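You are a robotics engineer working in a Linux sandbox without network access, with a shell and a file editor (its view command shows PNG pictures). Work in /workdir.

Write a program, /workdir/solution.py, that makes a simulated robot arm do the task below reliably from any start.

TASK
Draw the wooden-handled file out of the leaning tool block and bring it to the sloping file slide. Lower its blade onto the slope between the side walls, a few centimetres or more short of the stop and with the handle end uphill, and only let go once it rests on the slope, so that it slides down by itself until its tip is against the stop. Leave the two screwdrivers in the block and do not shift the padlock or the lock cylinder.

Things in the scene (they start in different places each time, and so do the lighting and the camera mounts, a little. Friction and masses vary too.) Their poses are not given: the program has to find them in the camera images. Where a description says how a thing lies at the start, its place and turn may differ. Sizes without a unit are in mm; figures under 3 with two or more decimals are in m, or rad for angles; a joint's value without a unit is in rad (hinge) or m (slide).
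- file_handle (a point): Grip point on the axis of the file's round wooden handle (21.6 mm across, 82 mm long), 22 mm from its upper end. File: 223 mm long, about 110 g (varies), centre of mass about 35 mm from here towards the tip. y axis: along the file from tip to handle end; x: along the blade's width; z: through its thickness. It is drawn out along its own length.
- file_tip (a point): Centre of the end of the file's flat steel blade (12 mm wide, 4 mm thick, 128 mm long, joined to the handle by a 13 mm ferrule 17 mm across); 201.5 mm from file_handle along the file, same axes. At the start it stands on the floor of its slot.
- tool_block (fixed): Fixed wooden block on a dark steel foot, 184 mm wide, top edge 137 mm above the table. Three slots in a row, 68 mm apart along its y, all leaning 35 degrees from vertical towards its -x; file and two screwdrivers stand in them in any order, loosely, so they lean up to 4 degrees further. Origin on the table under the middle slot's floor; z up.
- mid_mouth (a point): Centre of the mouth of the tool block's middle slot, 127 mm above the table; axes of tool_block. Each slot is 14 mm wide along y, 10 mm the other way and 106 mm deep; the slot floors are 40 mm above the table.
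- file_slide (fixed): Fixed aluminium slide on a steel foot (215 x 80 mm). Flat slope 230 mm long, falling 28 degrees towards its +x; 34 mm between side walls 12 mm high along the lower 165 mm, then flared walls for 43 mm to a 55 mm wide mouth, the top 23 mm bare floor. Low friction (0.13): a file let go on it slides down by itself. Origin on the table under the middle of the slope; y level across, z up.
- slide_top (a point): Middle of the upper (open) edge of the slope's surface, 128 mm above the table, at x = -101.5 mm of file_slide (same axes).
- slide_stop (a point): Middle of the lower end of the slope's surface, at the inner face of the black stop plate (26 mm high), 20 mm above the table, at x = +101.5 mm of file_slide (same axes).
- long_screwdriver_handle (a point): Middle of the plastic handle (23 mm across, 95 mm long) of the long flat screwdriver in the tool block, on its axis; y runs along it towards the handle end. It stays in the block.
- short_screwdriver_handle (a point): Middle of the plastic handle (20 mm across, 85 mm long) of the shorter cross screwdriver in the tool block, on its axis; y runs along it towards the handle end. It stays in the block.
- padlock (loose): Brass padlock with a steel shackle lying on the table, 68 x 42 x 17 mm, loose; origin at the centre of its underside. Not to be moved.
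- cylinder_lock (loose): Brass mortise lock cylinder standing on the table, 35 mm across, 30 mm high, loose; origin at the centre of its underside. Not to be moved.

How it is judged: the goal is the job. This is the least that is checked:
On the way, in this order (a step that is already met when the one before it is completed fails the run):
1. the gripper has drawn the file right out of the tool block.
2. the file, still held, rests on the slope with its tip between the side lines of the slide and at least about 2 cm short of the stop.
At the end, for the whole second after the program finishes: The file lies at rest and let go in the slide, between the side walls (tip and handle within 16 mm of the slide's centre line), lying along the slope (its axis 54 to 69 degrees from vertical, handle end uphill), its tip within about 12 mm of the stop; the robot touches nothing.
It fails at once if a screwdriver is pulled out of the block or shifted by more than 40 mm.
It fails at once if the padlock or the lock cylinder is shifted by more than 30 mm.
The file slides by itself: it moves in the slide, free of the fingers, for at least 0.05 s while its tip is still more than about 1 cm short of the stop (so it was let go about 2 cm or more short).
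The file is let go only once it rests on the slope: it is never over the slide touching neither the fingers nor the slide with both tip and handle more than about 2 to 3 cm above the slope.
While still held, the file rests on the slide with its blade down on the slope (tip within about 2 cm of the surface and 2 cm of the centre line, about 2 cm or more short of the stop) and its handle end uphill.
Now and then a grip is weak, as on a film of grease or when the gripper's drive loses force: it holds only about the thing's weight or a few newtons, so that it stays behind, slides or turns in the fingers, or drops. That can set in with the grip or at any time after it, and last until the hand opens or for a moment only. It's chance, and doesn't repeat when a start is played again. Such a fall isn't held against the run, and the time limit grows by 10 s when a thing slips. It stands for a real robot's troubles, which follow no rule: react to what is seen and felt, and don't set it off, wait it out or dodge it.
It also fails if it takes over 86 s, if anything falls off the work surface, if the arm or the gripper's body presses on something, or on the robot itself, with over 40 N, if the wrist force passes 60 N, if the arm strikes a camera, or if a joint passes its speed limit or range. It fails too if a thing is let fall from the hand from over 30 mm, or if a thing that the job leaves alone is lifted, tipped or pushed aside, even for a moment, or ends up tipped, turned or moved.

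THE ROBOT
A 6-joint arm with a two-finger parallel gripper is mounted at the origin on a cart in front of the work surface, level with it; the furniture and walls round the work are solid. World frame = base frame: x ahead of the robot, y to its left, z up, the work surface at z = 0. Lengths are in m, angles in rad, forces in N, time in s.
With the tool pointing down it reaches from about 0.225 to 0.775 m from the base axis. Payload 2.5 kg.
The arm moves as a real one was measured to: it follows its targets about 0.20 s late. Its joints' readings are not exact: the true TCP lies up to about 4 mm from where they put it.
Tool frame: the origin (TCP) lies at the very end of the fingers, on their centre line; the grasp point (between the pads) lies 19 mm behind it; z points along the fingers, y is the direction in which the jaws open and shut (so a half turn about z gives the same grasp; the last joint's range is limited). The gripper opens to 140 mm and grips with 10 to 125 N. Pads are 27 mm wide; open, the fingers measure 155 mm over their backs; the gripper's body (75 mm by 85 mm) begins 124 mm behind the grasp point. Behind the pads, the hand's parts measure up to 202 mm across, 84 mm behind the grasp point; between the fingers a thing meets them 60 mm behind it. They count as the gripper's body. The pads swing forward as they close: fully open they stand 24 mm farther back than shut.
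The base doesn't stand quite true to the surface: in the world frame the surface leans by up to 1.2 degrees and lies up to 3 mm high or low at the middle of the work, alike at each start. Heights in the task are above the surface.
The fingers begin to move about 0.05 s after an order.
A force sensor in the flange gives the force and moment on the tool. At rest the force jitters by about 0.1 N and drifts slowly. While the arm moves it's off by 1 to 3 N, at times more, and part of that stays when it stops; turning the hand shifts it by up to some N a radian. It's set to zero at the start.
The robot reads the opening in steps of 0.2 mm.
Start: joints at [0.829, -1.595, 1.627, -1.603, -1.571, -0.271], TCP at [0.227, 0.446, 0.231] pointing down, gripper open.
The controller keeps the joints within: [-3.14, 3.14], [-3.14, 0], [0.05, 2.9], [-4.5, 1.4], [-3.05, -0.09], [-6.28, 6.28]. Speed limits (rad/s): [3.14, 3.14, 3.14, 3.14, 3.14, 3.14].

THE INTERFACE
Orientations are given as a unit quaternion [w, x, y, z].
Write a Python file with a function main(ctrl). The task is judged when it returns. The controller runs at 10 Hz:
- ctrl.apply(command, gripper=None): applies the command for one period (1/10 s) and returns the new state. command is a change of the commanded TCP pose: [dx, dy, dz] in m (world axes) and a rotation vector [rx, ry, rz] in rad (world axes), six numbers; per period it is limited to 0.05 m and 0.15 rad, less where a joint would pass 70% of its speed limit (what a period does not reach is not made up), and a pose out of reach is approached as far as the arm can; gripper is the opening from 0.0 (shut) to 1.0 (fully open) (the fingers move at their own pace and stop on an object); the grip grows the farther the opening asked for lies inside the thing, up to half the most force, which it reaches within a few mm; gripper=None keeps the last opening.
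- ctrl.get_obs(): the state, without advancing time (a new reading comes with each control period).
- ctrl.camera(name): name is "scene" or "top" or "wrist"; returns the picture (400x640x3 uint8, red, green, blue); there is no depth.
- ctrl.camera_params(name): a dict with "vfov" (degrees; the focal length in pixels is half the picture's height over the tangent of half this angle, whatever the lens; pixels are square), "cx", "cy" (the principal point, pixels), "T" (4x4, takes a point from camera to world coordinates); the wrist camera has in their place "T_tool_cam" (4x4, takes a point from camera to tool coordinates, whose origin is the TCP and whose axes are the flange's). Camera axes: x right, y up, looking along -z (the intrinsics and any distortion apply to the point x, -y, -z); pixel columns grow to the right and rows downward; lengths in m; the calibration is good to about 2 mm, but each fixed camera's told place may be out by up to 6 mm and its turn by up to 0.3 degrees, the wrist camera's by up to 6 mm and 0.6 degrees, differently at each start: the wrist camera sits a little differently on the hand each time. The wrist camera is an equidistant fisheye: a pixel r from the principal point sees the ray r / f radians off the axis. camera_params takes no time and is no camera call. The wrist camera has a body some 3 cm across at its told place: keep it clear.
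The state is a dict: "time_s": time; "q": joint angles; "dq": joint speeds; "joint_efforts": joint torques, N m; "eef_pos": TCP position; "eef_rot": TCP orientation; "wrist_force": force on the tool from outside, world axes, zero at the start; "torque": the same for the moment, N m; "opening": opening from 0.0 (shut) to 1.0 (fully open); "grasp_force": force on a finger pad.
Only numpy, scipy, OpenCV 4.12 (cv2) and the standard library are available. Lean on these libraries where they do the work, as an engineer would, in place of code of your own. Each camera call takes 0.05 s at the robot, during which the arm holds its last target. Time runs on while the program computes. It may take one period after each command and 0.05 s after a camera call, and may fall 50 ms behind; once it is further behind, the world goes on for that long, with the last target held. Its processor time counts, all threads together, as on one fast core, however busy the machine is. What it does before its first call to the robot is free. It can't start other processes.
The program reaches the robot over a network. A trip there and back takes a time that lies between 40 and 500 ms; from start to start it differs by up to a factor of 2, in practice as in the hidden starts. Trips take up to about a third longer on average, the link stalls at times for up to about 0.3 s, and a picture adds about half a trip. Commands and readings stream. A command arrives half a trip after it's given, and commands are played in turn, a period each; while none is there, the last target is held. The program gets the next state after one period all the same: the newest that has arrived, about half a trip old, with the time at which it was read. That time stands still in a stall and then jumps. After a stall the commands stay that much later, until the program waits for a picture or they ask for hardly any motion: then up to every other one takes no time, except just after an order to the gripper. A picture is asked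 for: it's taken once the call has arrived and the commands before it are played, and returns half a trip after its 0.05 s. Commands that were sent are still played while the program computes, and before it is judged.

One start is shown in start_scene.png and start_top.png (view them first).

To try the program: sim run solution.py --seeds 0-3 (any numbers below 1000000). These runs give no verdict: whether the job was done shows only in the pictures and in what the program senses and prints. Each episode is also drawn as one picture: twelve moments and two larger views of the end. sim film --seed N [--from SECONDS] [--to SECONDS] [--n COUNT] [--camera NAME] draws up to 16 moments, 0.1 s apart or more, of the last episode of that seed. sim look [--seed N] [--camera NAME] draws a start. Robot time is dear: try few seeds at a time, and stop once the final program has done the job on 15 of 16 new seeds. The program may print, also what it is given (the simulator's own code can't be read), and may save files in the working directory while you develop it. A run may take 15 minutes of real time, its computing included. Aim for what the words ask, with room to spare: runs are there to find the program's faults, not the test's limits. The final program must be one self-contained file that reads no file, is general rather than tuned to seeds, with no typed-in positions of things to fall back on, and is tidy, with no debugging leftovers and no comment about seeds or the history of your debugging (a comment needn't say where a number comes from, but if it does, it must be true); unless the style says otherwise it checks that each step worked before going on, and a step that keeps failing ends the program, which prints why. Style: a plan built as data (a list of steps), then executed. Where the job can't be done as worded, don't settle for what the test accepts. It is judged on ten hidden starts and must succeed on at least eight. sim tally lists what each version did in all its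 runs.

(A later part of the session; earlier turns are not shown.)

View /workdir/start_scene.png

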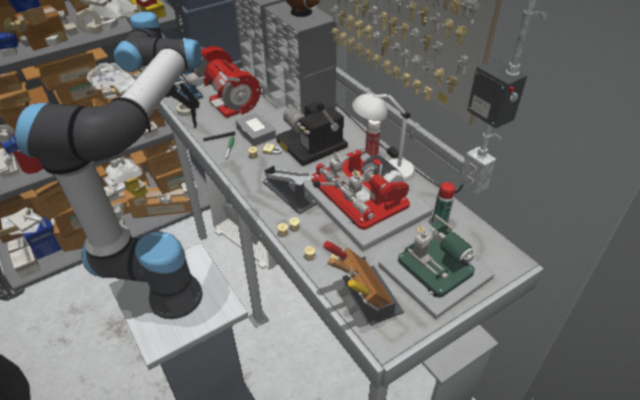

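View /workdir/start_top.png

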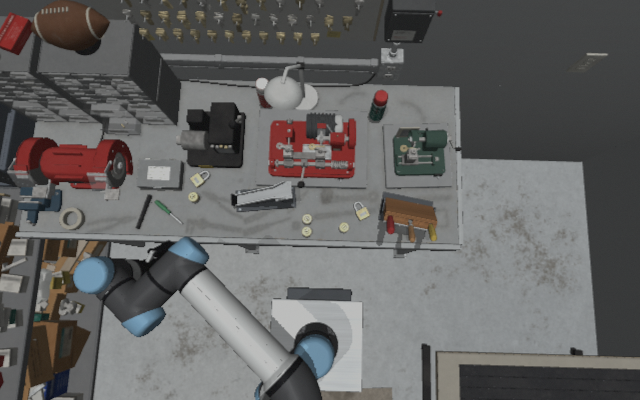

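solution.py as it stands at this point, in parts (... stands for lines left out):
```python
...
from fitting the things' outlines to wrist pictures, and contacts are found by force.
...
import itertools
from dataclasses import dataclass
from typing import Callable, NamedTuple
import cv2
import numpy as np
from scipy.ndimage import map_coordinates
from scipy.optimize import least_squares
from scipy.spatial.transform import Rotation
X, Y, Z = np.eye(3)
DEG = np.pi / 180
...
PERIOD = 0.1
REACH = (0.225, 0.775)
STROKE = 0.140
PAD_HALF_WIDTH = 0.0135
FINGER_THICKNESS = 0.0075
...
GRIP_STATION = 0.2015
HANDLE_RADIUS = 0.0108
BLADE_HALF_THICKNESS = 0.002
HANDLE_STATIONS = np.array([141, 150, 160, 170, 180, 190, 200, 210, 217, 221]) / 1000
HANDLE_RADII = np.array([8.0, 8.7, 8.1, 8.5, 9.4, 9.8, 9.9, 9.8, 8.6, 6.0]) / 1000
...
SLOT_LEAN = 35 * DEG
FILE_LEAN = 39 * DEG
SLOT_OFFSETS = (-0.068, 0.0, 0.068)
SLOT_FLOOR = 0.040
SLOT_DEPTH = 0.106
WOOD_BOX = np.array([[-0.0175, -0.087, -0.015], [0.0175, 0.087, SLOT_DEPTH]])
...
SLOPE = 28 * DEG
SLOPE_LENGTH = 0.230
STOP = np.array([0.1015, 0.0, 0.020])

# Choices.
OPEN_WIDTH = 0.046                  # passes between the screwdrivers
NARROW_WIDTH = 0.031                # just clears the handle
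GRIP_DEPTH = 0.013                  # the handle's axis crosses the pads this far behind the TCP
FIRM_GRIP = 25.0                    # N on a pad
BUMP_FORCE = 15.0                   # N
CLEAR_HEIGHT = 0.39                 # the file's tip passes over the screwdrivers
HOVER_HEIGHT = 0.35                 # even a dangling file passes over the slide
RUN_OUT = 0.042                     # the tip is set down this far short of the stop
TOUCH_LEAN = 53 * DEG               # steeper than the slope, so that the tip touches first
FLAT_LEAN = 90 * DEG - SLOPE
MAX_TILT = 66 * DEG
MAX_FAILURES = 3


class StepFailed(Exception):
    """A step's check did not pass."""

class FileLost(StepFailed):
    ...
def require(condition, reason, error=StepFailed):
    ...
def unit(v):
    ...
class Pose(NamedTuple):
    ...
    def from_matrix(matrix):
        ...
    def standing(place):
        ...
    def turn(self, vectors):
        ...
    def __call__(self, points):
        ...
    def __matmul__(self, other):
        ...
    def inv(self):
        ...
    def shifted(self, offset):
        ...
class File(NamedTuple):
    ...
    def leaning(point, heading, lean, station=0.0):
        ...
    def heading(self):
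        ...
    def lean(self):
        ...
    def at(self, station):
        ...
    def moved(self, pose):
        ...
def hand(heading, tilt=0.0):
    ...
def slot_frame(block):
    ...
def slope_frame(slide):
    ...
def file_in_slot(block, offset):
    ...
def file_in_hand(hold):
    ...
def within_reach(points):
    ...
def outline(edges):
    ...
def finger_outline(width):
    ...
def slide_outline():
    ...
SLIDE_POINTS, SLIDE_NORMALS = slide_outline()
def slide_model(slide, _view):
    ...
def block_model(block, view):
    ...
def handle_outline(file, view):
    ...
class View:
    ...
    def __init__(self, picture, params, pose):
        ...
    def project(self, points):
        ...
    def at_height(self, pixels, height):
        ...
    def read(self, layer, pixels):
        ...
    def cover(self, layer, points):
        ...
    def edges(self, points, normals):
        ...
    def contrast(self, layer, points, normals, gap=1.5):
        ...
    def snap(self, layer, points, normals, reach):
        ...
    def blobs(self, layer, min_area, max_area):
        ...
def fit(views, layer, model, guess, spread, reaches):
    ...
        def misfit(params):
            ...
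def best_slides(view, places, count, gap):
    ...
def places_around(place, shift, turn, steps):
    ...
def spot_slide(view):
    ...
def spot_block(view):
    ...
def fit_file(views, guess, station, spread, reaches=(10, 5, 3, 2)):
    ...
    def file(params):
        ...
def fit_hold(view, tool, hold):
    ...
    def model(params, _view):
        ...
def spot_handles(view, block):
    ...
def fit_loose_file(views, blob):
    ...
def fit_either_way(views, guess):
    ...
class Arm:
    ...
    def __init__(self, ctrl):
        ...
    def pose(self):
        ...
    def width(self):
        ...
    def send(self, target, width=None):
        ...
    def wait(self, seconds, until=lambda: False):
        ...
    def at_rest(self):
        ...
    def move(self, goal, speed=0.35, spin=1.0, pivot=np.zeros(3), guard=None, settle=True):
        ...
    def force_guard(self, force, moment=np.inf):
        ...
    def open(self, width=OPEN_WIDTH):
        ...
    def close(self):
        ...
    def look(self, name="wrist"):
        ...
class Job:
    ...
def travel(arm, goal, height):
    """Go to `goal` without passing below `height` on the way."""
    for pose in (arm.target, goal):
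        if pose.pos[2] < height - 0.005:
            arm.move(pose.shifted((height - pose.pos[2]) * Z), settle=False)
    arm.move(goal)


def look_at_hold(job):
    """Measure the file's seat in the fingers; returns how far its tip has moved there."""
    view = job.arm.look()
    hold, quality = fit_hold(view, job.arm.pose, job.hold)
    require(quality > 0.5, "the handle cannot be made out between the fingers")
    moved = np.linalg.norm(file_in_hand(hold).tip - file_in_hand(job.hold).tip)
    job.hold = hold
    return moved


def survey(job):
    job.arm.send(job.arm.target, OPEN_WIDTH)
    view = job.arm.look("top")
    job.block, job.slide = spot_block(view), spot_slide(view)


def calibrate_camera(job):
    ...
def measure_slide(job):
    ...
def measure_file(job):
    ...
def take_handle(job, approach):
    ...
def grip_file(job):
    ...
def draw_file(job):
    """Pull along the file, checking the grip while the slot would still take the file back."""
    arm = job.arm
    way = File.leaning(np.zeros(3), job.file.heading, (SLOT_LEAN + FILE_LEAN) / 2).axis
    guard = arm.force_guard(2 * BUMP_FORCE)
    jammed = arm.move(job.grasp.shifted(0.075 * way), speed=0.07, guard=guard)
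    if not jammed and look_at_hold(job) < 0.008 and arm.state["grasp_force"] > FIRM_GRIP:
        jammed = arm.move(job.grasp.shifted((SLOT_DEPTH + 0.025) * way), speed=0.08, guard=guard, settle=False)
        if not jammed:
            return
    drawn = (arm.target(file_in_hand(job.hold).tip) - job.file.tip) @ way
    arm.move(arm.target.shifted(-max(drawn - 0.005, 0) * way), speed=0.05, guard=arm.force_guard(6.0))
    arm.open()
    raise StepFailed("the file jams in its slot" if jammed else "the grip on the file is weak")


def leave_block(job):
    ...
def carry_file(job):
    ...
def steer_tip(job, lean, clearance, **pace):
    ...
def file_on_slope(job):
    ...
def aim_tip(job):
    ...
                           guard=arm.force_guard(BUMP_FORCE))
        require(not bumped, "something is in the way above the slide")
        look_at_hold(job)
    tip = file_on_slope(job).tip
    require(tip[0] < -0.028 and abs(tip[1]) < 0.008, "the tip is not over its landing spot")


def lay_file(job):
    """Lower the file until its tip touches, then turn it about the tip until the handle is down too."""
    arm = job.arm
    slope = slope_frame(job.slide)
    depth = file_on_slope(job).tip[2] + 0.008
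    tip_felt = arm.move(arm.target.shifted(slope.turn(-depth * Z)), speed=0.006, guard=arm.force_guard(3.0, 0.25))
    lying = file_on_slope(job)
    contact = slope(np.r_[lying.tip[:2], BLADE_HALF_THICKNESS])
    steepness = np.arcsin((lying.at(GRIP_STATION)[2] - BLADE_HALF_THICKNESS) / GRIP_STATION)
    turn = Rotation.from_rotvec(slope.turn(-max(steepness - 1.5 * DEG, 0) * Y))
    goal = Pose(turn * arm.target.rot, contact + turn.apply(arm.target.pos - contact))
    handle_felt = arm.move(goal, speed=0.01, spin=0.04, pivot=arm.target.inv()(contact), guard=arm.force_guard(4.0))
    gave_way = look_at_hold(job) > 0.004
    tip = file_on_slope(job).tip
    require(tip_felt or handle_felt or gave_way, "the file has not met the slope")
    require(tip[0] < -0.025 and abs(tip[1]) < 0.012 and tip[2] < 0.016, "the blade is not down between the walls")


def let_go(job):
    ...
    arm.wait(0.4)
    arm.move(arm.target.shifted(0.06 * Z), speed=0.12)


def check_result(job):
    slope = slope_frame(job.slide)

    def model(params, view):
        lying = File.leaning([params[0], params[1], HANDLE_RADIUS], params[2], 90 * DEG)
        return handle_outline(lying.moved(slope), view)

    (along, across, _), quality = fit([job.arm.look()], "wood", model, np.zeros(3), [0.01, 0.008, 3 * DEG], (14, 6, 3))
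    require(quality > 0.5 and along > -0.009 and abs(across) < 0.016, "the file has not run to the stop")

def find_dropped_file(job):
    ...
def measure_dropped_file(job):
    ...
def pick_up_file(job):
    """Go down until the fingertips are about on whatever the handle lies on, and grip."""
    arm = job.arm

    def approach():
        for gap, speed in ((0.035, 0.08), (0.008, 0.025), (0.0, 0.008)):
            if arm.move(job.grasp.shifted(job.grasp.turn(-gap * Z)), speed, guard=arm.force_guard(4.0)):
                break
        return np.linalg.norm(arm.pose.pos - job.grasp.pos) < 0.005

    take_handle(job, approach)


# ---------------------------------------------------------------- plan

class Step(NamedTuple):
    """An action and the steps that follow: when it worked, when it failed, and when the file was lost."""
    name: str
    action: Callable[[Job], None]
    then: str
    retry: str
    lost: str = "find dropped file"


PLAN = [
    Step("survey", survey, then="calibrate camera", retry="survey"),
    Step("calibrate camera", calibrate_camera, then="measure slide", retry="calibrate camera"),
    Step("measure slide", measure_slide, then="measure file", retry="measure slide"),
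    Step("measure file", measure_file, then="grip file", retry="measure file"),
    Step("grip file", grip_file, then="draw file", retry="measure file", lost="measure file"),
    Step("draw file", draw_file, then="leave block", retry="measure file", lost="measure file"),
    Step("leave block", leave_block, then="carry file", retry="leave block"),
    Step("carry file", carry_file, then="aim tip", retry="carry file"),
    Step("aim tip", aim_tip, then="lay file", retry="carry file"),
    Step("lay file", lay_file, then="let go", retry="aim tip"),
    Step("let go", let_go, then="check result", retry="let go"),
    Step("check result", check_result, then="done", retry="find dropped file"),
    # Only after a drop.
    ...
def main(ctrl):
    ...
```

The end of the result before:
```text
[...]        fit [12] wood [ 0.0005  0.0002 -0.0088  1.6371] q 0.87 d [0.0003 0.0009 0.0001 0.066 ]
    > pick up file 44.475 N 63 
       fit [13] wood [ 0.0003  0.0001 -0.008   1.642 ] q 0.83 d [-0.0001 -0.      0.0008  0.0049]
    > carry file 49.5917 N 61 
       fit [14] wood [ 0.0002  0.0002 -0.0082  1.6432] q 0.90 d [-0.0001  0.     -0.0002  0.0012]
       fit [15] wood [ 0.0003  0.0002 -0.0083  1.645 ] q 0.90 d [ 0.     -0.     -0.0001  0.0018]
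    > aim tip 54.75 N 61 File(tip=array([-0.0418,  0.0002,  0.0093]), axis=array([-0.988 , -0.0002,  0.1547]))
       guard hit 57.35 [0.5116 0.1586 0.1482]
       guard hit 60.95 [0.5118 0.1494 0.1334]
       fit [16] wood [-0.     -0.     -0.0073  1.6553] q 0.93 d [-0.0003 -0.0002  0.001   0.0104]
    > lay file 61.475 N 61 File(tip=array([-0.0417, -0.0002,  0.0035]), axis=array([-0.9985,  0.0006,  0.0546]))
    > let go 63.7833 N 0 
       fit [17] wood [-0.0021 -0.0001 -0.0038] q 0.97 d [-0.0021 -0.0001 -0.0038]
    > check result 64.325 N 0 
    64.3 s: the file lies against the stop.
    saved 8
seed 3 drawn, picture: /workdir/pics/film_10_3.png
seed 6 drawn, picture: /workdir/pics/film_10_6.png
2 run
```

```bash
cd /workdir; python3 -c "
import pickle,glob,numpy as np,cv2
np.set_printoptions(precision=4,suppress=True,linewidth=200)
c=[]
for r in (9,8):
  R=pickle.load(open(glob.glob(f'data/r{r}_*')[0],'rb'))
  c.append(np.hstack([R['looks'][k][0][...,::-1] for k in (8,10,12)]))
  c.append(np.hstack([R['looks'][k][0][...,::-1] for k in (13,16,17)]))
  if r==9:
    for o,p in R['log']:
      if 38.3<o['time_s']<41.5 or 15.2<o['time_s']<16.5: print(round(o['time_s'],2),o['eef_pos'][2].round(4),p[2].round(4),o['wrist_force'],round(o['opening']*140,1),round(o['grasp_force']))
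cv2.imwrite('m2.png',np.vstack(c))"
```

View /workdir/m2.png

```text
15.21 0.191 0.1909 [-0.7458 -3.0692 -0.1119] 46.0 0
15.31 0.1909 0.1909 [-0.6907 -3.1378 -0.2293] 46.0 0
15.42 0.1909 0.1909 [-0.5454 -3.1038 -0.016 ] 46.0 0
15.5 0.1909 0.1909 [-0.5695 -2.9817 -0.0213] 46.0 0
15.62 0.1909 0.1909 [-2.4056 -1.5376  4.5524] 19.9 27
15.71 0.1911 0.1909 [-1.4586 -2.6425  2.6165] 18.3 61
15.82 0.1911 0.1909 [-1.0156 -3.5378  1.7744] 18.3 61
15.92 0.191 0.1909 [-0.7621 -3.8037  0.3835] 19.7 35
16.39 0.191 0.1909 [-0.8867 -3.679   1.2383] 19.9 29
16.49 0.191 0.1963 [-0.9189 -3.5376  1.1722] 19.9 29
38.4 0.01 0.0098 [ 0.3907 -1.0469 -0.0675] 31.0 0
38.48 0.0099 0.0091 [ 0.4182 -0.9452  0.2939] 31.0 0
38.6 0.0099 0.0083 [ 0.3644 -0.9035  0.1745] 31.0 0
38.69 0.0099 0.0075 [ 0.3247 -0.9379  0.4554] 31.0 0
38.78 0.0097 0.0067 [ 0.3739 -0.6993  0.2688] 31.0 0
38.87 0.0093 0.0059 [ 0.2966 -0.9859  0.1814] 31.0 0
39.0 0.0084 0.0051 [ 0.1461 -0.8815  0.301 ] 31.0 0
39.08 0.0077 0.0043 [ 0.3051 -0.881   0.5591] 31.0 0
39.19 0.0069 0.0035 [ 0.2874 -0.7335  0.5072] 31.0 0
39.3 0.006 0.0027 [ 0.7638 -0.5961  0.361 ] 31.0 0
39.39 0.0053 0.0019 [ 0.4094 -0.4834  0.2836] 31.0 0
39.45 0.0049 0.0019 [ 0.4806 -0.6372  0.3231] 31.0 0
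39.59 0.0037 0.0019 [ 0.4284 -0.5708  0.5109] 31.0 0
39.66 0.0032 0.0019 [ 0.278  -0.4971  0.4266] 31.0 0
39.79 0.0024 0.0019 [-0.0851 -0.7838  1.0076] 31.0 0
39.88 0.0022 0.0019 [-1.259  -0.3857  4.1744] 31.0 2
40.0 0.0022 0.0021 [-2.0633  0.0795  5.4566] 31.0 3
40.08 0.0021 0.0022 [-2.2956 -0.0023  5.809 ] 31.0 3
40.17 0.0021 0.0022 [-2.2621  0.0105  6.0375] 31.0 3
40.29 0.0022 0.0022 [-1.9141 -0.0472  5.6759] 31.0 3
40.4 0.0022 0.0022 [-1.8118 -0.1446  4.3239] 31.0 2
40.48 0.0022 0.0022 [-1.5949 -0.4454  3.5824] 31.0 2
40.58 0.0027 0.0022 [ 0.006  -2.4563  7.5237] 17.7 64
40.68 0.0027 0.0022 [ 0.4196 -2.4699  6.9841] 17.7 63
40.79 0.0028 0.0022 [ 0.6285 -2.4526  6.7293] 17.7 63
40.89 0.0027 0.0022 [ 0.6857 -2.4074  6.8303] 17.7 63
41.37 0.0028 0.0022 [ 0.5746 -2.236   6.6684] 17.7 63
41.47 0.0028 0.007 [ 0.6257 -2.4787  6.996 ] 17.7 63
```

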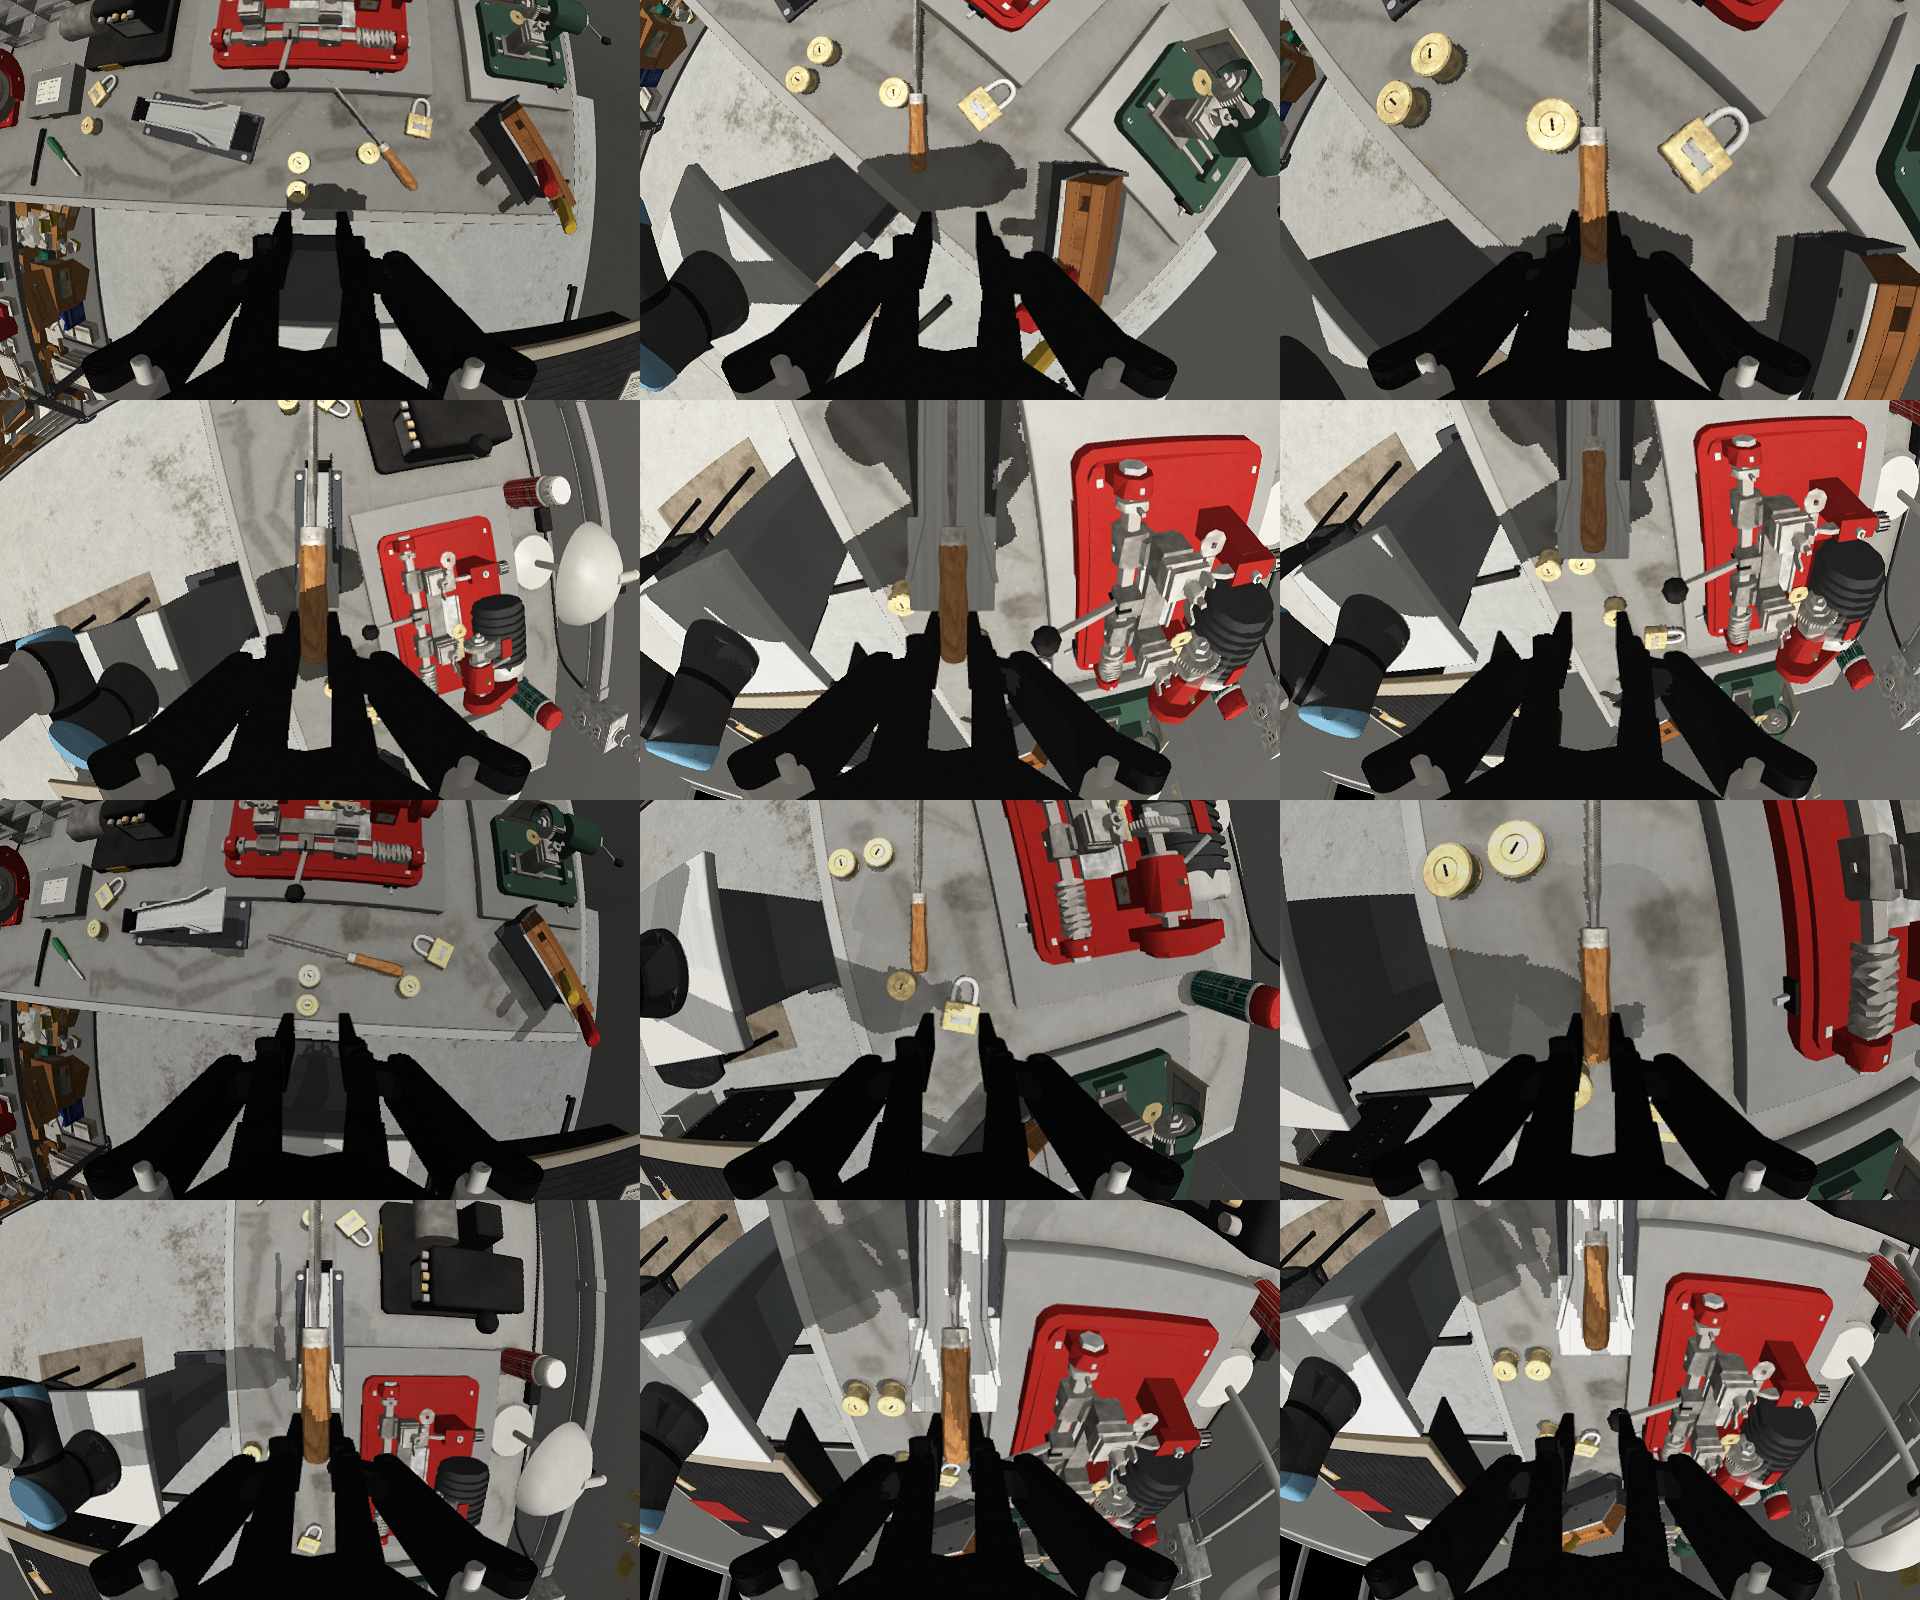

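```bash
cd /workdir; python3 - <<'E'
s=open('solution.py').read()
def rep(a,b):
    global s
    assert s.count(a)==1,a
    s=s.replace(a,b)
rep("FIRM_GRIP = 25.0 ","FIRM_GRIP = 45.0 ")
rep(s[s.index("def look_at_hold(job):"):s.index("def survey(job):")],'''def measure_slip(job):
    """Update the file's seat in the fingers; returns how far its tip has moved there (infinite if unseen)."""
    view = job.arm.look()
    hold, quality = fit_hold(view, job.arm.pose, job.hold)
    if quality < 0.5:
        return np.inf
    slip = np.linalg.norm(file_in_hand(hold).tip - file_in_hand(job.hold).tip)
    job.hold = hold
    return slip


def look_at_hold(job):
    require(np.isfinite(measure_slip(job)), "the handle cannot be made out between the fingers")


''')
rep("not jammed and look_at_hold(job) < 0.008","not jammed and measure_slip(job) < 0.008")
rep("SLOT_DEPTH + 0.025","SLOT_DEPTH + 0.030")
rep(s[s.index("def lay_file(job):"):s.index("    def model(params, view):\n        lying")],'''def touch_slope(job):
    """Lower the file until the tip's touch is felt, or a slack grip is seen to give way to it."""
    arm = job.arm
    down = slope_frame(job.slide).turn(-(file_on_slope(job).tip[2] + 0.008) * Z)
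    felt = arm.move(arm.target.shifted(down), speed=0.006, guard=arm.force_guard(3.0, 0.25))
    require(felt or 0.004 < measure_slip(job) < np.inf, "the tip has not met the slope")


def lower_handle(job):
    """Turn the file about its tip until the handle is down too."""
    arm = job.arm
    slope, lying = slope_frame(job.slide), file_on_slope(job)
    contact = slope(np.r_[lying.tip[:2], BLADE_HALF_THICKNESS])
    steepness = np.arcsin((lying.at(GRIP_STATION)[2] - BLADE_HALF_THICKNESS) / GRIP_STATION)
    turn = Rotation.from_rotvec(slope.turn(-max(steepness - 1.5 * DEG, 0) * Y))
    goal = Pose(turn * arm.target.rot, contact + turn.apply(arm.target.pos - contact))
    arm.move(goal, speed=0.01, spin=0.04, pivot=arm.target.inv()(contact), guard=arm.force_guard(4.0))
    look_at_hold(job)
    tip = file_on_slope(job).tip
    require(tip[0] < -0.025 and abs(tip[1]) < 0.012 and tip[2] < 0.016, "the blade is not down between the walls")


def let_go(job):
    job.arm.open(NARROW_WIDTH)
    job.arm.wait(0.4)


def check_result(job):
    """Back away, and see that the file lies along the slope with its tip at the stop."""
    slope = slope_frame(job.slide)
    lookout = Pose(hand(job.slide[3], 10 * DEG), Pose.standing(job.slide)(np.array([-0.13, 0, 0.22])))
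    travel(job.arm, lookout, 0.20)

''')
rep('''then="lay file", retry="carry file"),
    Step("lay file", lay_file, then="let go", retry="aim tip"),
''','''then="touch slope", retry="carry file"),
    Step("touch slope", touch_slope, then="lower handle", retry="aim tip"),
    Step("lower handle", lower_handle, then="let go", retry="aim tip", lost="check result"),
''')
rep('''guard=arm.force_guard(4.0)):
                break
''','''guard=arm.force_guard(4.0)):
                arm.move(arm.target.shifted(job.grasp.turn(-0.001 * Z)), speed)
                break
''')
rep("job.grasp.pos) < 0.005\n","job.grasp.pos) < 0.006\n")
rep("FLAT_LEAN = 90 * DEG - SLOPE\n","")
open('solution.py','w').write(s)
E
sed -i "s/'lay file'/'lower handle'/" wrap.py
mk(){ (cat solution.py wrap.py; echo "FAULT=$1"; cat fault.py) > dev.py; }
mk "('drop','aim tip',3.2)"; sim run dev.py --seeds 8 | grep -v "fit \[[0-7]\]"
mk "('loose','draw file',0.0,0.6)"; sim run dev.py --seeds 23 | grep -v "fit \[[0-5]\]"
mk "('moment','carry file',0.3,1.5)"; sim run dev.py --seeds 11 | grep -v "fit \[[0-7]\]"
```

```text
seed 8: ran (77.77 s, 0.1 s of it while the program computed)
  peaks (forces smoothed over 0.04 s; joint_speed as a share of its limit): {'wrist_N': 10.72, 'joint_speed': 0.36}
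  printed:
    > survey 0.4833 N 0 
    > calibrate camera 1.3 N 0 
       fit [2, 3] light [ 0.5327  0.2404 -0.0067  1.7   ] q 0.97 d [ 0.0011 -0.0025 -0.0067 -0.0104]
    > measure slide 6.775 N 0 
       fit [4, 5] wood [ 0.5402 -0.2826  0.0449 -0.6544  0.6847] q 0.98 d [-0.0006 -0.      0.0055 -0.0175  0.004 ]
    > measure file 14.3083 N 0 
    > grip file 17.4583 N 61 
    > draw file 20.525 N 61 
    > leave block 23.7083 N 61 
       fit [8] wood [ 0.0001 -0.0001 -0.0135  0.6737] q 1.00 d [ 0.0003 -0.0001  0.0001 -0.0097]
    > carry file 26.6 N 61 
       fit [9] wood [ 0.0002  0.     -0.0135  0.671 ] q 1.00 d [ 0.0001  0.0001 -0.     -0.0027]
    INJECT ('drop', 'aim tip', 3.2) 29.825 [0.5437 0.1562 0.1554]
    > aim tip 30.8083 N 0 File(tip=array([-0.042 , -0.    ,  0.0105]), axis=array([-0.9827, -0.    ,  0.185 ]))
    30.8 s: 'aim tip' failed: the file has left the fingers
       fit [10, 11] wood [0.531  0.2723 0.0676 1.7446 1.1935] q 0.98 d [-0.0029 -0.0025  0.0076 -0.1278 -0.1155]
       fit [10, 11] wood [ 0.5328  0.2722  0.0625 -1.3429  1.7678] q 0.80 d [-0.0011 -0.0026  0.0025 -0.0737 -0.0648]
    > find dropped file 38.6167 N 0 
       fit [12, 13] wood [0.5301 0.2728 0.0694 1.7341 1.1872] q 1.00 d [-0.0009  0.0006  0.0018 -0.0104 -0.0063]
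       fit [12, 13] wood [ 0.5304  0.2723  0.0695 -1.407   1.8274] q 0.67 d [-0.0006  0.      0.0019 -0.01   -0.1207]
    > measure dropped file 46.2083 N 0 
       guard hit 50.175 [0.5337 0.254  0.0771]
    > pick up file 52.075 N 0 
    52.1 s: 'pick up file' failed: the fingers met something on the way to the handle
       fit [14, 15] wood [0.5302 0.2728 0.07   1.7419 1.1978] q 1.00 d [ 0.0001 -0.0001  0.0005  0.0077  0.0106]
       fit [14, 15] wood [ 0.5304  0.2724  0.0704 -1.4036  1.8131] q 0.72 d [ 0.0003 -0.0005  0.0009  0.0038 -0.1413]
    > measure dropped file 58.25 N 0 
       guard hit 62.3333 [0.5341 0.2536 0.0765]
    > pick up file 64.3583 N 0 
    64.4 s: 'pick up file' failed: the fingers met something on the way to the handle
       fit [16, 17] wood [0.5302 0.2728 0.0703 1.7381 1.1939] q 1.00 d [-0.      0.0001  0.0004 -0.0038 -0.0039]
       fit [16, 17] wood [ 0.5305  0.2724  0.0696 -1.4005  1.8171] q 0.70 d [ 0.0002 -0.0003 -0.0004 -0.0008 -0.1267]
    > measure dropped file 70.5 N 0 
       guard hit 74.1833 [0.5339 0.2537 0.0769]
    > pick up file 76.2083 N 0 
    76.2 s: 'pick up file' failed: the fingers met something on the way to the handle
    Giving up: 'pick up file' keeps failing.
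    saved 10
seed 8 drawn, picture: /workdir/pics/film_11_8.png
1 run
seed 23: ran (69.68 s, 0.2 s of it while the program computed)
  peaks (forces smoothed over 0.04 s; joint_speed as a share of its limit): {'wrist_N': 12.1, 'joint_speed': 0.35}
  printed:
    > survey 0.4667 N 0 
    > calibrate camera 1.2 N 0 
       fit [2, 3] light [ 0.4432  0.2305 -0.0078  1.2535] q 0.96 d [ 0.001  -0.001  -0.0078 -0.0031]
    > measure slide 6.1833 N 0 
       fit [4, 5] wood [ 0.4363 -0.3477  0.0461 -1.1592  0.679 ] q 0.98 d [-0.0001 -0.0003  0.0073 -0.0031 -0.0017]
    > measure file 13.8167 N 0 
    > grip file 18.025 N 0 
    18.0 s: 'grip file' failed: no firm grip on the handle (21 mm, 7 N)
       fit [6] wood [ 0.4976 -0.3175 -0.003  -1.1557] q 0.91 d [-0.0001  0.0002 -0.0001  0.0004]
       fit [6, 7] wood [ 0.4362 -0.3474  0.0455 -1.1596  0.679 ] q 0.95 d [-0.0001 -0.0002  0.0067 -0.0039 -0.0017]
    > measure file 23.4667 N 0 
       fit [8] wood [ 0.0005 -0.     -0.0125  0.6765] q 0.97 d [ 0.0006 -0.      0.0004 -0.0023]
    > grip file 26.6167 N 61 
    INJECT ('loose', 'draw file', 0.0, 0.6) 26.6833 [ 0.384  -0.2276  0.1948]
       slack 0.0195 32.465726137161255
       slack 0.020562190871238707 15.07720559835434
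       slack 0.021044764391183853 7.548501044511795
       slack 0.02127638109266758 4.115106984972954
       slack 0.02139355132550001 2.4604078754782677
       slack 0.021455564921349285 1.623384039849043
       slack 0.021495564921349283 1.1049752309918404
       slack 0.02153556492134928 0.6177882291376591
       slack 0.02157556492134928 0.1806139899417758
       fit [9] wood [ 0.0005  0.0002 -0.0125  0.6765] q 0.07 d [-0.      0.0002 -0.      0.    ]
       fit [9] wood [ 0.0302 -0.0001  0.0426  1.1142] q 0.50 d [ 0.003  -0.0001  0.0349 -0.0202]
       fit [9] wood [0.0306 0.     0.0577 1.1224] q 0.47 d [ 0.0034  0.      0.058  -0.012 ]
       fit [9] wood [ 0.0271 -0.0002  0.0383  1.2764] q 0.43 d [ 0.0029 -0.0002  0.0368 -0.0326]
       fit [9] wood [ 0.0301 -0.0002  0.0439  1.1187] q 0.50 d [ 0.0029 -0.0002  0.0522 -0.0158]
    > draw file 36.1667 N 0 
    36.2 s: 'draw file' failed: the grip on the file is weak
       fit [10] wood [ 0.4977 -0.3175 -0.0022 -1.1551] q 0.91 d [ 0.0001 -0.      0.0008  0.0006]
       fit [10, 11] wood [ 0.4363 -0.3474  0.0451 -1.1593  0.6793] q 0.93 d [-0.0002 -0.0002  0.0056 -0.0042 -0.0014]
    > measure file 41.875 N 0 
       fit [12] wood [ 0.0006  0.     -0.0126  0.6768] q 1.00 d [ 0.0006  0.      0.0002 -0.0023]
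    > grip file 44.975 N 61 
       fit [13] wood [ 0.0006  0.     -0.0127  0.6761] q 0.97 d [ 0.      0.     -0.0001 -0.0006]
    > draw file 48.0667 N 61 
    > leave block 51.1667 N 61 
       fit [14] wood [ 0.0006  0.     -0.0129  0.6743] q 1.00 d [ 0.      0.     -0.0002 -0.0018]
    > carry file 53.9333 N 61 
       fit [15] wood [ 0.0006 -0.     -0.0128  0.6729] q 1.00 d [ 0.     -0.0001  0.0001 -0.0014]
       fit [16] wood [ 0.0006  0.0001 -0.0129  0.6712] q 1.00 d [-0.      0.0001 -0.0001 -0.0016]
    > aim tip 58.4667 N 61 File(tip=array([-0.0422,  0.    ,  0.0085]), axis=array([-0.9874, -0.0001,  0.1583]))
       guard hit 60.975 [0.414  0.1416 0.1413]
    > touch slope 60.975 N 61 
       guard hit 64.075 [0.4121 0.1352 0.1302]
       fit [17] wood [ 0.0009  0.0001 -0.0132  0.6782] q 1.00 d [ 0.0003 -0.     -0.0003  0.007 ]
    > lower handle 64.55 N 61 File(tip=array([-0.0416, -0.0004,  0.0037]), axis=array([-0.997 ,  0.0003,  0.077 ]))
    > let go 65.35 N 0 
       fit [18] wood [0.0004 0.0004 0.0047] q 1.00 d [0.0004 0.0004 0.0047]
    > check result 68.1583 N 0 
    68.2 s: the file lies against the stop.
    saved 11
seed 23 drawn, picture: /workdir/pics/film_12_23.png
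1 run
seed 11: ran (51.38 s, 0.15 s of it while the program computed)
  peaks (forces smoothed over 0.04 s; joint_speed as a share of its limit): {'wrist_N': 27.22, 'joint_speed': 0.32}
  printed:
    > survey 0.4833 N 0 
    > calibrate camera 1.325 N 0 
       fit [2, 3] light [ 0.4408  0.2125 -0.0089  1.3488] q 0.94 d [-0.0013 -0.0006 -0.0089 -0.0126]
    > measure slide 6.85 N 0 
       fit [4, 5] wood [ 0.434  -0.4093  0.0465 -0.9513  0.6831] q 1.00 d [-0.      0.0001  0.0079 -0.0094  0.0024]
    > measure file 14.625 N 0 
    > grip file 17.9 N 61 
    > draw file 21.3333 N 61 
    > leave block 24.3333 N 61 
    INJECT ('moment', 'carry file', 0.3, 1.5) 24.7333 [ 0.4594 -0.0591  0.3647]
       slack 0.0195 32.9056696531552
       slack 0.020546855655105174 15.544354319572449
       slack 0.02101500079909092 8.131359815597534
       slack 0.021236046126277504 4.790951907634735
       slack 0.02134574452319866 3.2009610906243324
       slack 0.021402443226219474 2.4068258330225945
       slack 0.021442443226219472 1.811494566500187
       slack 0.02148244322621947 1.205249335616827
       fit [8] wood [ 0.0006 -0.0002 -0.0049  0.6745] q 0.50 d [ 0.0002 -0.0004  0.0078 -0.0011]
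       fit [8] wood [-0.0005  0.0001 -0.0154  0.1006] q 0.97 d [ 0.0003  0.0001 -0.0005  0.0133]
       fit [8] wood [ 0.0002  0.0002 -0.0173  0.0948] q 0.97 d [0.0007 0.0002 0.0007 0.0075]
       fit [8] wood [-0.0009  0.0001 -0.0146  0.1031] q 0.97 d [-0.0009  0.0001 -0.0016  0.0158]
       fit [8] wood [ 0.0009  0.0002 -0.0188  0.0902] q 0.90 d [0.0009 0.0002 0.0022 0.0029]
    > carry file 32.6083 N 61 
       fit [9] wood [-0.0005  0.0001 -0.0152  0.0989] q 0.97 d [ 0.0001 -0.      0.0002 -0.0016]
       fit [10] wood [-0.0006  0.0001 -0.0152  0.0956] q 0.93 d [-0.0001 -0.0001  0.     -0.0033]
    > aim tip 39.4333 N 61 File(tip=array([-0.0422,  0.0002,  0.008 ]), axis=array([-0.9871, -0.0002,  0.16  ]))
       guard hit 41.0917 [0.4226 0.1325 0.1475]
    > touch slope 41.0917 N 61 
       guard hit 44.8417 [0.4209 0.1237 0.135 ]
       fit [11] wood [-0.0004  0.0001 -0.0155  0.1129] q 0.90 d [ 0.0002  0.     -0.0002  0.0172]
    > lower handle 45.4333 N 61 File(tip=array([-0.0422, -0.0004,  0.0105]), axis=array([-0.9986,  0.0007,  0.0536]))
    > let go 46.225 N 0 
       fit [12] wood [ 0.     -0.0008 -0.003 ] q 1.00 d [ 0.     -0.0008 -0.003 ]
    > check result 49.8167 N 0 
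    49.8 s: the file lies against the stop.
    saved 12
seed 11 drawn, picture: /workdir/pics/film_13_11.png
1 run
```

```bash
cd /workdir; sim film --seed 8 --from 29.8 --to 31.0 --n 12 --camera wrist;  python3 -c "
import pickle,glob,numpy as np,cv2
np.set_printoptions(precision=4,suppress=True,linewidth=200)
R=pickle.load(open(glob.glob(f'data/r12_*')[0],'rb'))
for o,p in R['log']:
      if 39.3<o['time_s']<47: print(round(o['time_s'],2),o['eef_pos'],o['wrist_force'],o['torque'],round(o['grasp_force']))
R=pickle.load(open(glob.glob(f'data/r10_*')[0],'rb'))
cv2.imwrite('m2.png',np.hstack([R['looks'][k][0][...,::-1] for k in (10,12,13)]))"
```

View /workdir/m2.png

```text
picture: /workdir/pics/part_2_8.png
39.43 [0.4228 0.1337 0.1499] [-0.1254 -3.0177 -4.1771] [-1.6815  0.3635 -0.0027] 61
39.56 [0.4228 0.1337 0.1499] [-0.1953 -3.249  -4.1523] [-1.6802  0.3536 -0.0006] 61
39.65 [0.4228 0.1337 0.1499] [ 0.0141 -3.1927 -4.1076] [-1.6805  0.3585  0.0073] 61
39.75 [0.4228 0.1337 0.1499] [ 0.0893 -2.9792 -4.2223] [-1.6675  0.3683 -0.0011] 61
39.86 [0.4228 0.1336 0.1499] [-0.1162 -3.0423 -4.297 ] [-1.6736  0.3558  0.0044] 61
39.92 [0.4228 0.1336 0.1497] [-0.168  -3.2078 -4.0493] [-1.6749  0.3549  0.009 ] 61
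40.0 [0.4228 0.1334 0.1495] [-0.0505 -2.8388 -4.0833] [-1.6757  0.3595  0.0049] 61
40.14 [0.4227 0.1331 0.1489] [ 0.0278 -3.0108 -4.2287] [-1.6338  0.3544  0.0143] 61
40.25 [0.4227 0.1329 0.1484] [ 0.0355 -2.8634 -4.0302] [-1.4979  0.3174  0.0045] 61
40.36 [0.4226 0.1326 0.1479] [ 0.1459 -2.895  -3.8153] [-1.3641  0.2885  0.0082] 61
40.41 [0.4226 0.1325 0.1476] [-0.1188 -2.5981 -3.8311] [-1.2982  0.2801  0.0142] 61
40.55 [0.4226 0.1321 0.1469] [-0.054  -2.4016 -3.1724] [-1.0892  0.2436  0.0102] 61
40.63 [0.4225 0.1319 0.1465] [ 0.385  -2.2219 -2.929 ] [-0.9749  0.2174  0.0088] 61
40.75 [0.4225 0.1316 0.146 ] [ 0.1302 -2.5437 -2.7487] [-0.8578  0.1792  0.0129] 61
40.83 [0.4224 0.1317 0.146 ] [ 0.0308 -2.3051 -3.0872] [-0.8621  0.1724 -0.0104] 61
40.96 [0.4225 0.1322 0.1469] [ 0.0855 -2.3654 -3.1188] [-1.0896  0.2501  0.0082] 61
40.99 [0.4226 0.1323 0.1471] [ 0.2199 -2.2898 -3.5306] [-1.1445  0.2508 -0.0104] 61
41.09 [0.4226 0.1325 0.1475] [-0.0697 -2.8879 -3.7533] [-1.2546  0.2559 -0.0079] 61
41.25 [0.4226 0.1326 0.1477] [ 0.1815 -2.9844 -3.9167] [-1.3313  0.2511 -0.0308] 61
41.33 [0.4226 0.1326 0.1478] [ 0.2125 -3.0127 -3.7719] [-1.3379  0.2563 -0.0211] 61
41.45 [0.4226 0.1326 0.1478] [ 0.189  -3.1336 -3.8239] [-1.3472  0.2627 -0.028 ] 61
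41.51 [0.4226 0.1326 0.1478] [ 0.1666 -3.3298 -4.0294] [-1.3492  0.2686 -0.0206] 61
41.62 [0.4226 0.1325 0.1477] [ 0.1653 -3.1232 -3.7068] [-1.3575  0.2845 -0.0127] 61
41.7 [0.4225 0.1323 0.1474] [-0.0545 -3.3744 -3.883 ] [-1.3566  0.273  -0.0125] 61
41.84 [0.4224 0.1317 0.1466] [ 0.0609 -3.1057 -4.0037] [-1.3857  0.2727 -0.0155] 61
41.96 [0.4223 0.1312 0.146 ] [ 0.0327 -2.7991 -3.881 ] [-1.3969  0.2708 -0.0307] 61
42.05 [0.4222 0.1308 0.1455] [-0.0259 -2.6514 -4.0855] [-1.4225  0.268  -0.0515] 61
42.14 [0.4221 0.1304 0.1449] [-0.1368 -2.7068 -4.302 ] [-1.428   0.2696 -0.034 ] 61
42.19 [0.4221 0.1302 0.1446] [-0.0011 -3.0152 -4.0062] [-1.4304  0.2744 -0.0363] 61
42.35 [0.4219 0.1295 0.1437] [-0.0853 -3.1428 -3.8448] [-1.4539  0.2782 -0.0213] 61
42.45 [0.4218 0.1291 0.1431] [ 0.1895 -2.8997 -4.0888] [-1.4844  0.2865 -0.0288] 61
42.56 [0.4217 0.1286 0.1424] [ 0.1652 -3.2194 -4.0812] [-1.4901  0.3006 -0.0297] 61
42.64 [0.4216 0.1283 0.1419] [ 0.2132 -2.8621 -4.101 ] [-1.4975  0.2954 -0.0259] 61
42.74 [0.4215 0.1278 0.1413] [ 0.094  -2.9414 -4.0855] [-1.5144  0.3165 -0.019 ] 61
42.85 [0.4215 0.1274 0.1407] [ 0.1711 -3.029  -4.3113] [-1.5394  0.304  -0.0265] 61
42.94 [0.4213 0.127  0.1401] [-0.0651 -3.2456 -3.849 ] [-1.5482  0.3108 -0.0219] 61
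43.02 [0.4213 0.1266 0.1396] [-0.2391 -2.9519 -4.231 ] [-1.5724  0.3135 -0.0252] 61
43.15 [0.4211 0.1261 0.1388] [-0.098  -3.1614 -4.7962] [-1.59    0.3256 -0.0095] 61
43.22 [0.4211 0.1258 0.1384] [-0.0991 -3.2159 -4.509 ] [-1.6023  0.3219 -0.0185] 61
43.35 [0.421  0.1253 0.1376] [-0.3103 -3.4836 -4.1056] [-1.6085  0.3262 -0.0133] 61
43.45 [0.4209 0.1249 0.137 ] [-0.0726 -3.144  -4.534 ] [-1.6183  0.3308 -0.0122] 61
43.55 [0.4208 0.1245 0.1364] [-0.0609 -2.9349 -3.071 ] [-1.1077  0.2581  0.0373] 61
43.66 [0.4208 0.1241 0.1358] [-0.3114 -2.1942 -1.5829] [-0.4878  0.1559  0.0653] 61
43.75 [0.4208 0.1238 0.1354] [-0.5282 -1.8088 -0.2183] [0.0449 0.0666 0.0995] 61
43.86 [0.4207 0.1235 0.1348] [-0.0866 -0.8354  1.5102] [ 0.7069 -0.0666  0.1189] 61
43.95 [0.4207 0.1232 0.1343] [ 0.0303 -0.4647  3.0268] [ 1.296  -0.1676  0.1463] 61
44.05 [0.4208 0.123  0.1339] [-1.0909  1.3431  8.2791] [ 3.03   -0.3439  0.477 ] 64
44.16 [0.4208 0.1228 0.1336] [-2.3504  3.8176 16.4002] [ 5.6672 -0.5937  1.0426] 70
44.23 [0.4209 0.1227 0.1335] [-3.1985  5.1065 21.9439] [ 7.3697 -0.7426  1.3855] 73
44.3 [0.421  0.1228 0.1335] [-3.2646  5.0034 21.1366] [ 7.1361 -0.757   1.3014] 73
44.43 [0.4209 0.1231 0.1339] [1.2764 2.4249 3.2525] [ 1.8873 -0.5288 -0.0763] 63
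44.51 [0.4208 0.1234 0.1344] [0.8344 0.4242 0.3357] [ 0.739  -0.2651 -0.12  ] 61
44.65 [0.4209 0.1236 0.1348] [ 0.8317 -0.3811 -0.9249] [ 0.1892 -0.1162 -0.0776] 61
44.69 [0.4209 0.1237 0.1349] [ 0.7415 -0.4354 -0.7832] [ 0.1186 -0.0939 -0.0813] 61
44.84 [0.4209 0.1237 0.135 ] [ 1.0363 -0.635  -1.296 ] [ 0.0547 -0.102  -0.0981] 61
45.43 [0.4209 0.1237 0.135 ] [ 0.786  -0.7632 -1.3427] [ 0.0219 -0.0802 -0.0827] 61
45.52 [0.4209 0.1237 0.135 ] [ 0.6652 -0.8139 -1.3188] [ 0.0412 -0.0897 -0.0857] 61
45.61 [0.4209 0.1237 0.135 ] [ 0.8455 -0.7647 -1.4359] [ 0.0328 -0.0892 -0.0952] 61
45.73 [0.4209 0.1237 0.135 ] [ 0.5835 -0.7212 -1.5709] [ 0.0299 -0.0896 -0.0909] 61
45.84 [0.4207 0.1235 0.1348] [ 0.2316 -3.5178 -4.3947] [-1.4838  0.3267  0.0012] 0
45.88 [0.4207 0.1235 0.1348] [-0.058  -3.5315 -3.9981] [-1.4843  0.3248  0.0059] 0
45.98 [0.4207 0.1235 0.1348] [ 0.3009 -3.4484 -4.0023] [-1.4831  0.3228  0.009 ] 0
46.1 [0.4208 0.1235 0.1348] [ 0.4721 -3.4163 -3.7788] [-1.4822  0.3278  0.0129] 0
46.23 [0.4208 0.1235 0.1348] [ 0.0555 -3.3761 -3.8824] [-1.4793  0.3132 -0.0005] 0
46.34 [0.4208 0.1235 0.1348] [-0.0736 -3.5672 -4.0928] [-1.4806  0.3173  0.0072] 0
46.43 [0.4207 0.1235 0.1348] [ 0.1399 -3.256  -4.1626] [-1.4763  0.3164  0.0029] 0
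46.52 [0.4208 0.1235 0.1348] [ 0.1078 -3.4011 -3.9642] [-1.4872  0.3142  0.0026] 0
46.62 [0.4207 0.1235 0.1351] [ 0.3036 -3.5999 -4.1023] [-1.5069  0.3255 -0.0022] 0
46.73 [0.4207 0.1235 0.1377] [ 0.4167 -3.577  -4.8126] [-1.5389  0.3321  0.0148] 0
46.82 [0.4207 0.1235 0.1429] [-0.7628 -3.5636 -4.4251] [-1.5019  0.3184  0.001 ] 0
46.92 [0.4208 0.1234 0.1504] [-0.6914 -2.8996 -4.3792] [-1.4938  0.3332 -0.0036] 0
```

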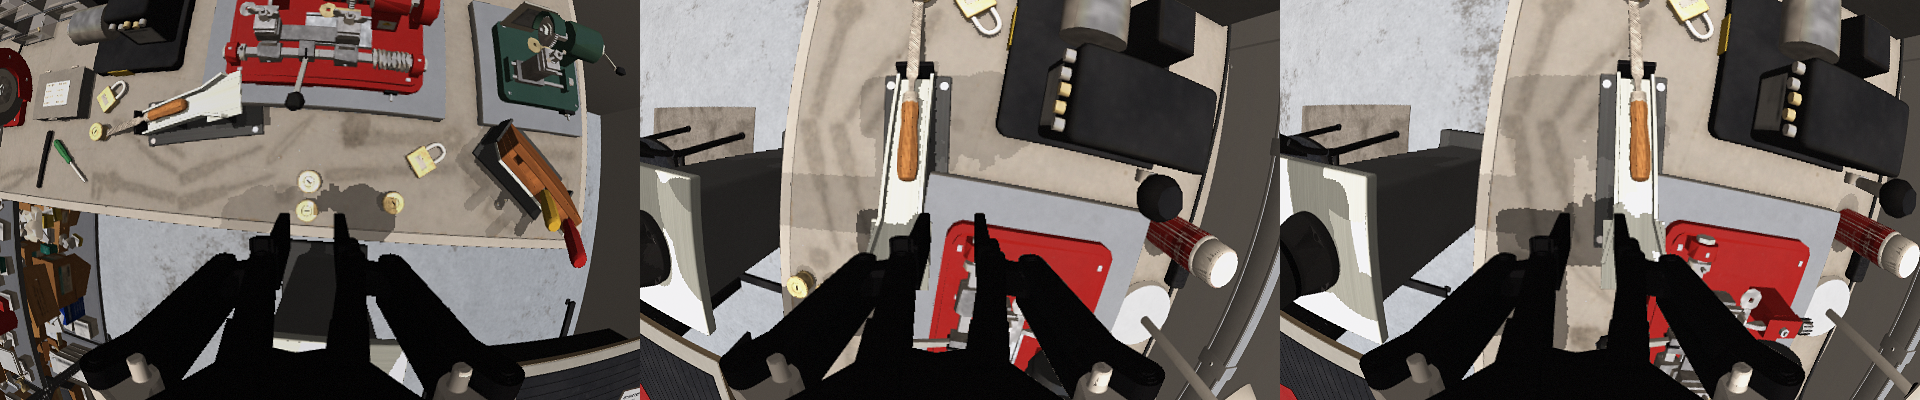

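View /workdir/pics/part_2_8.png

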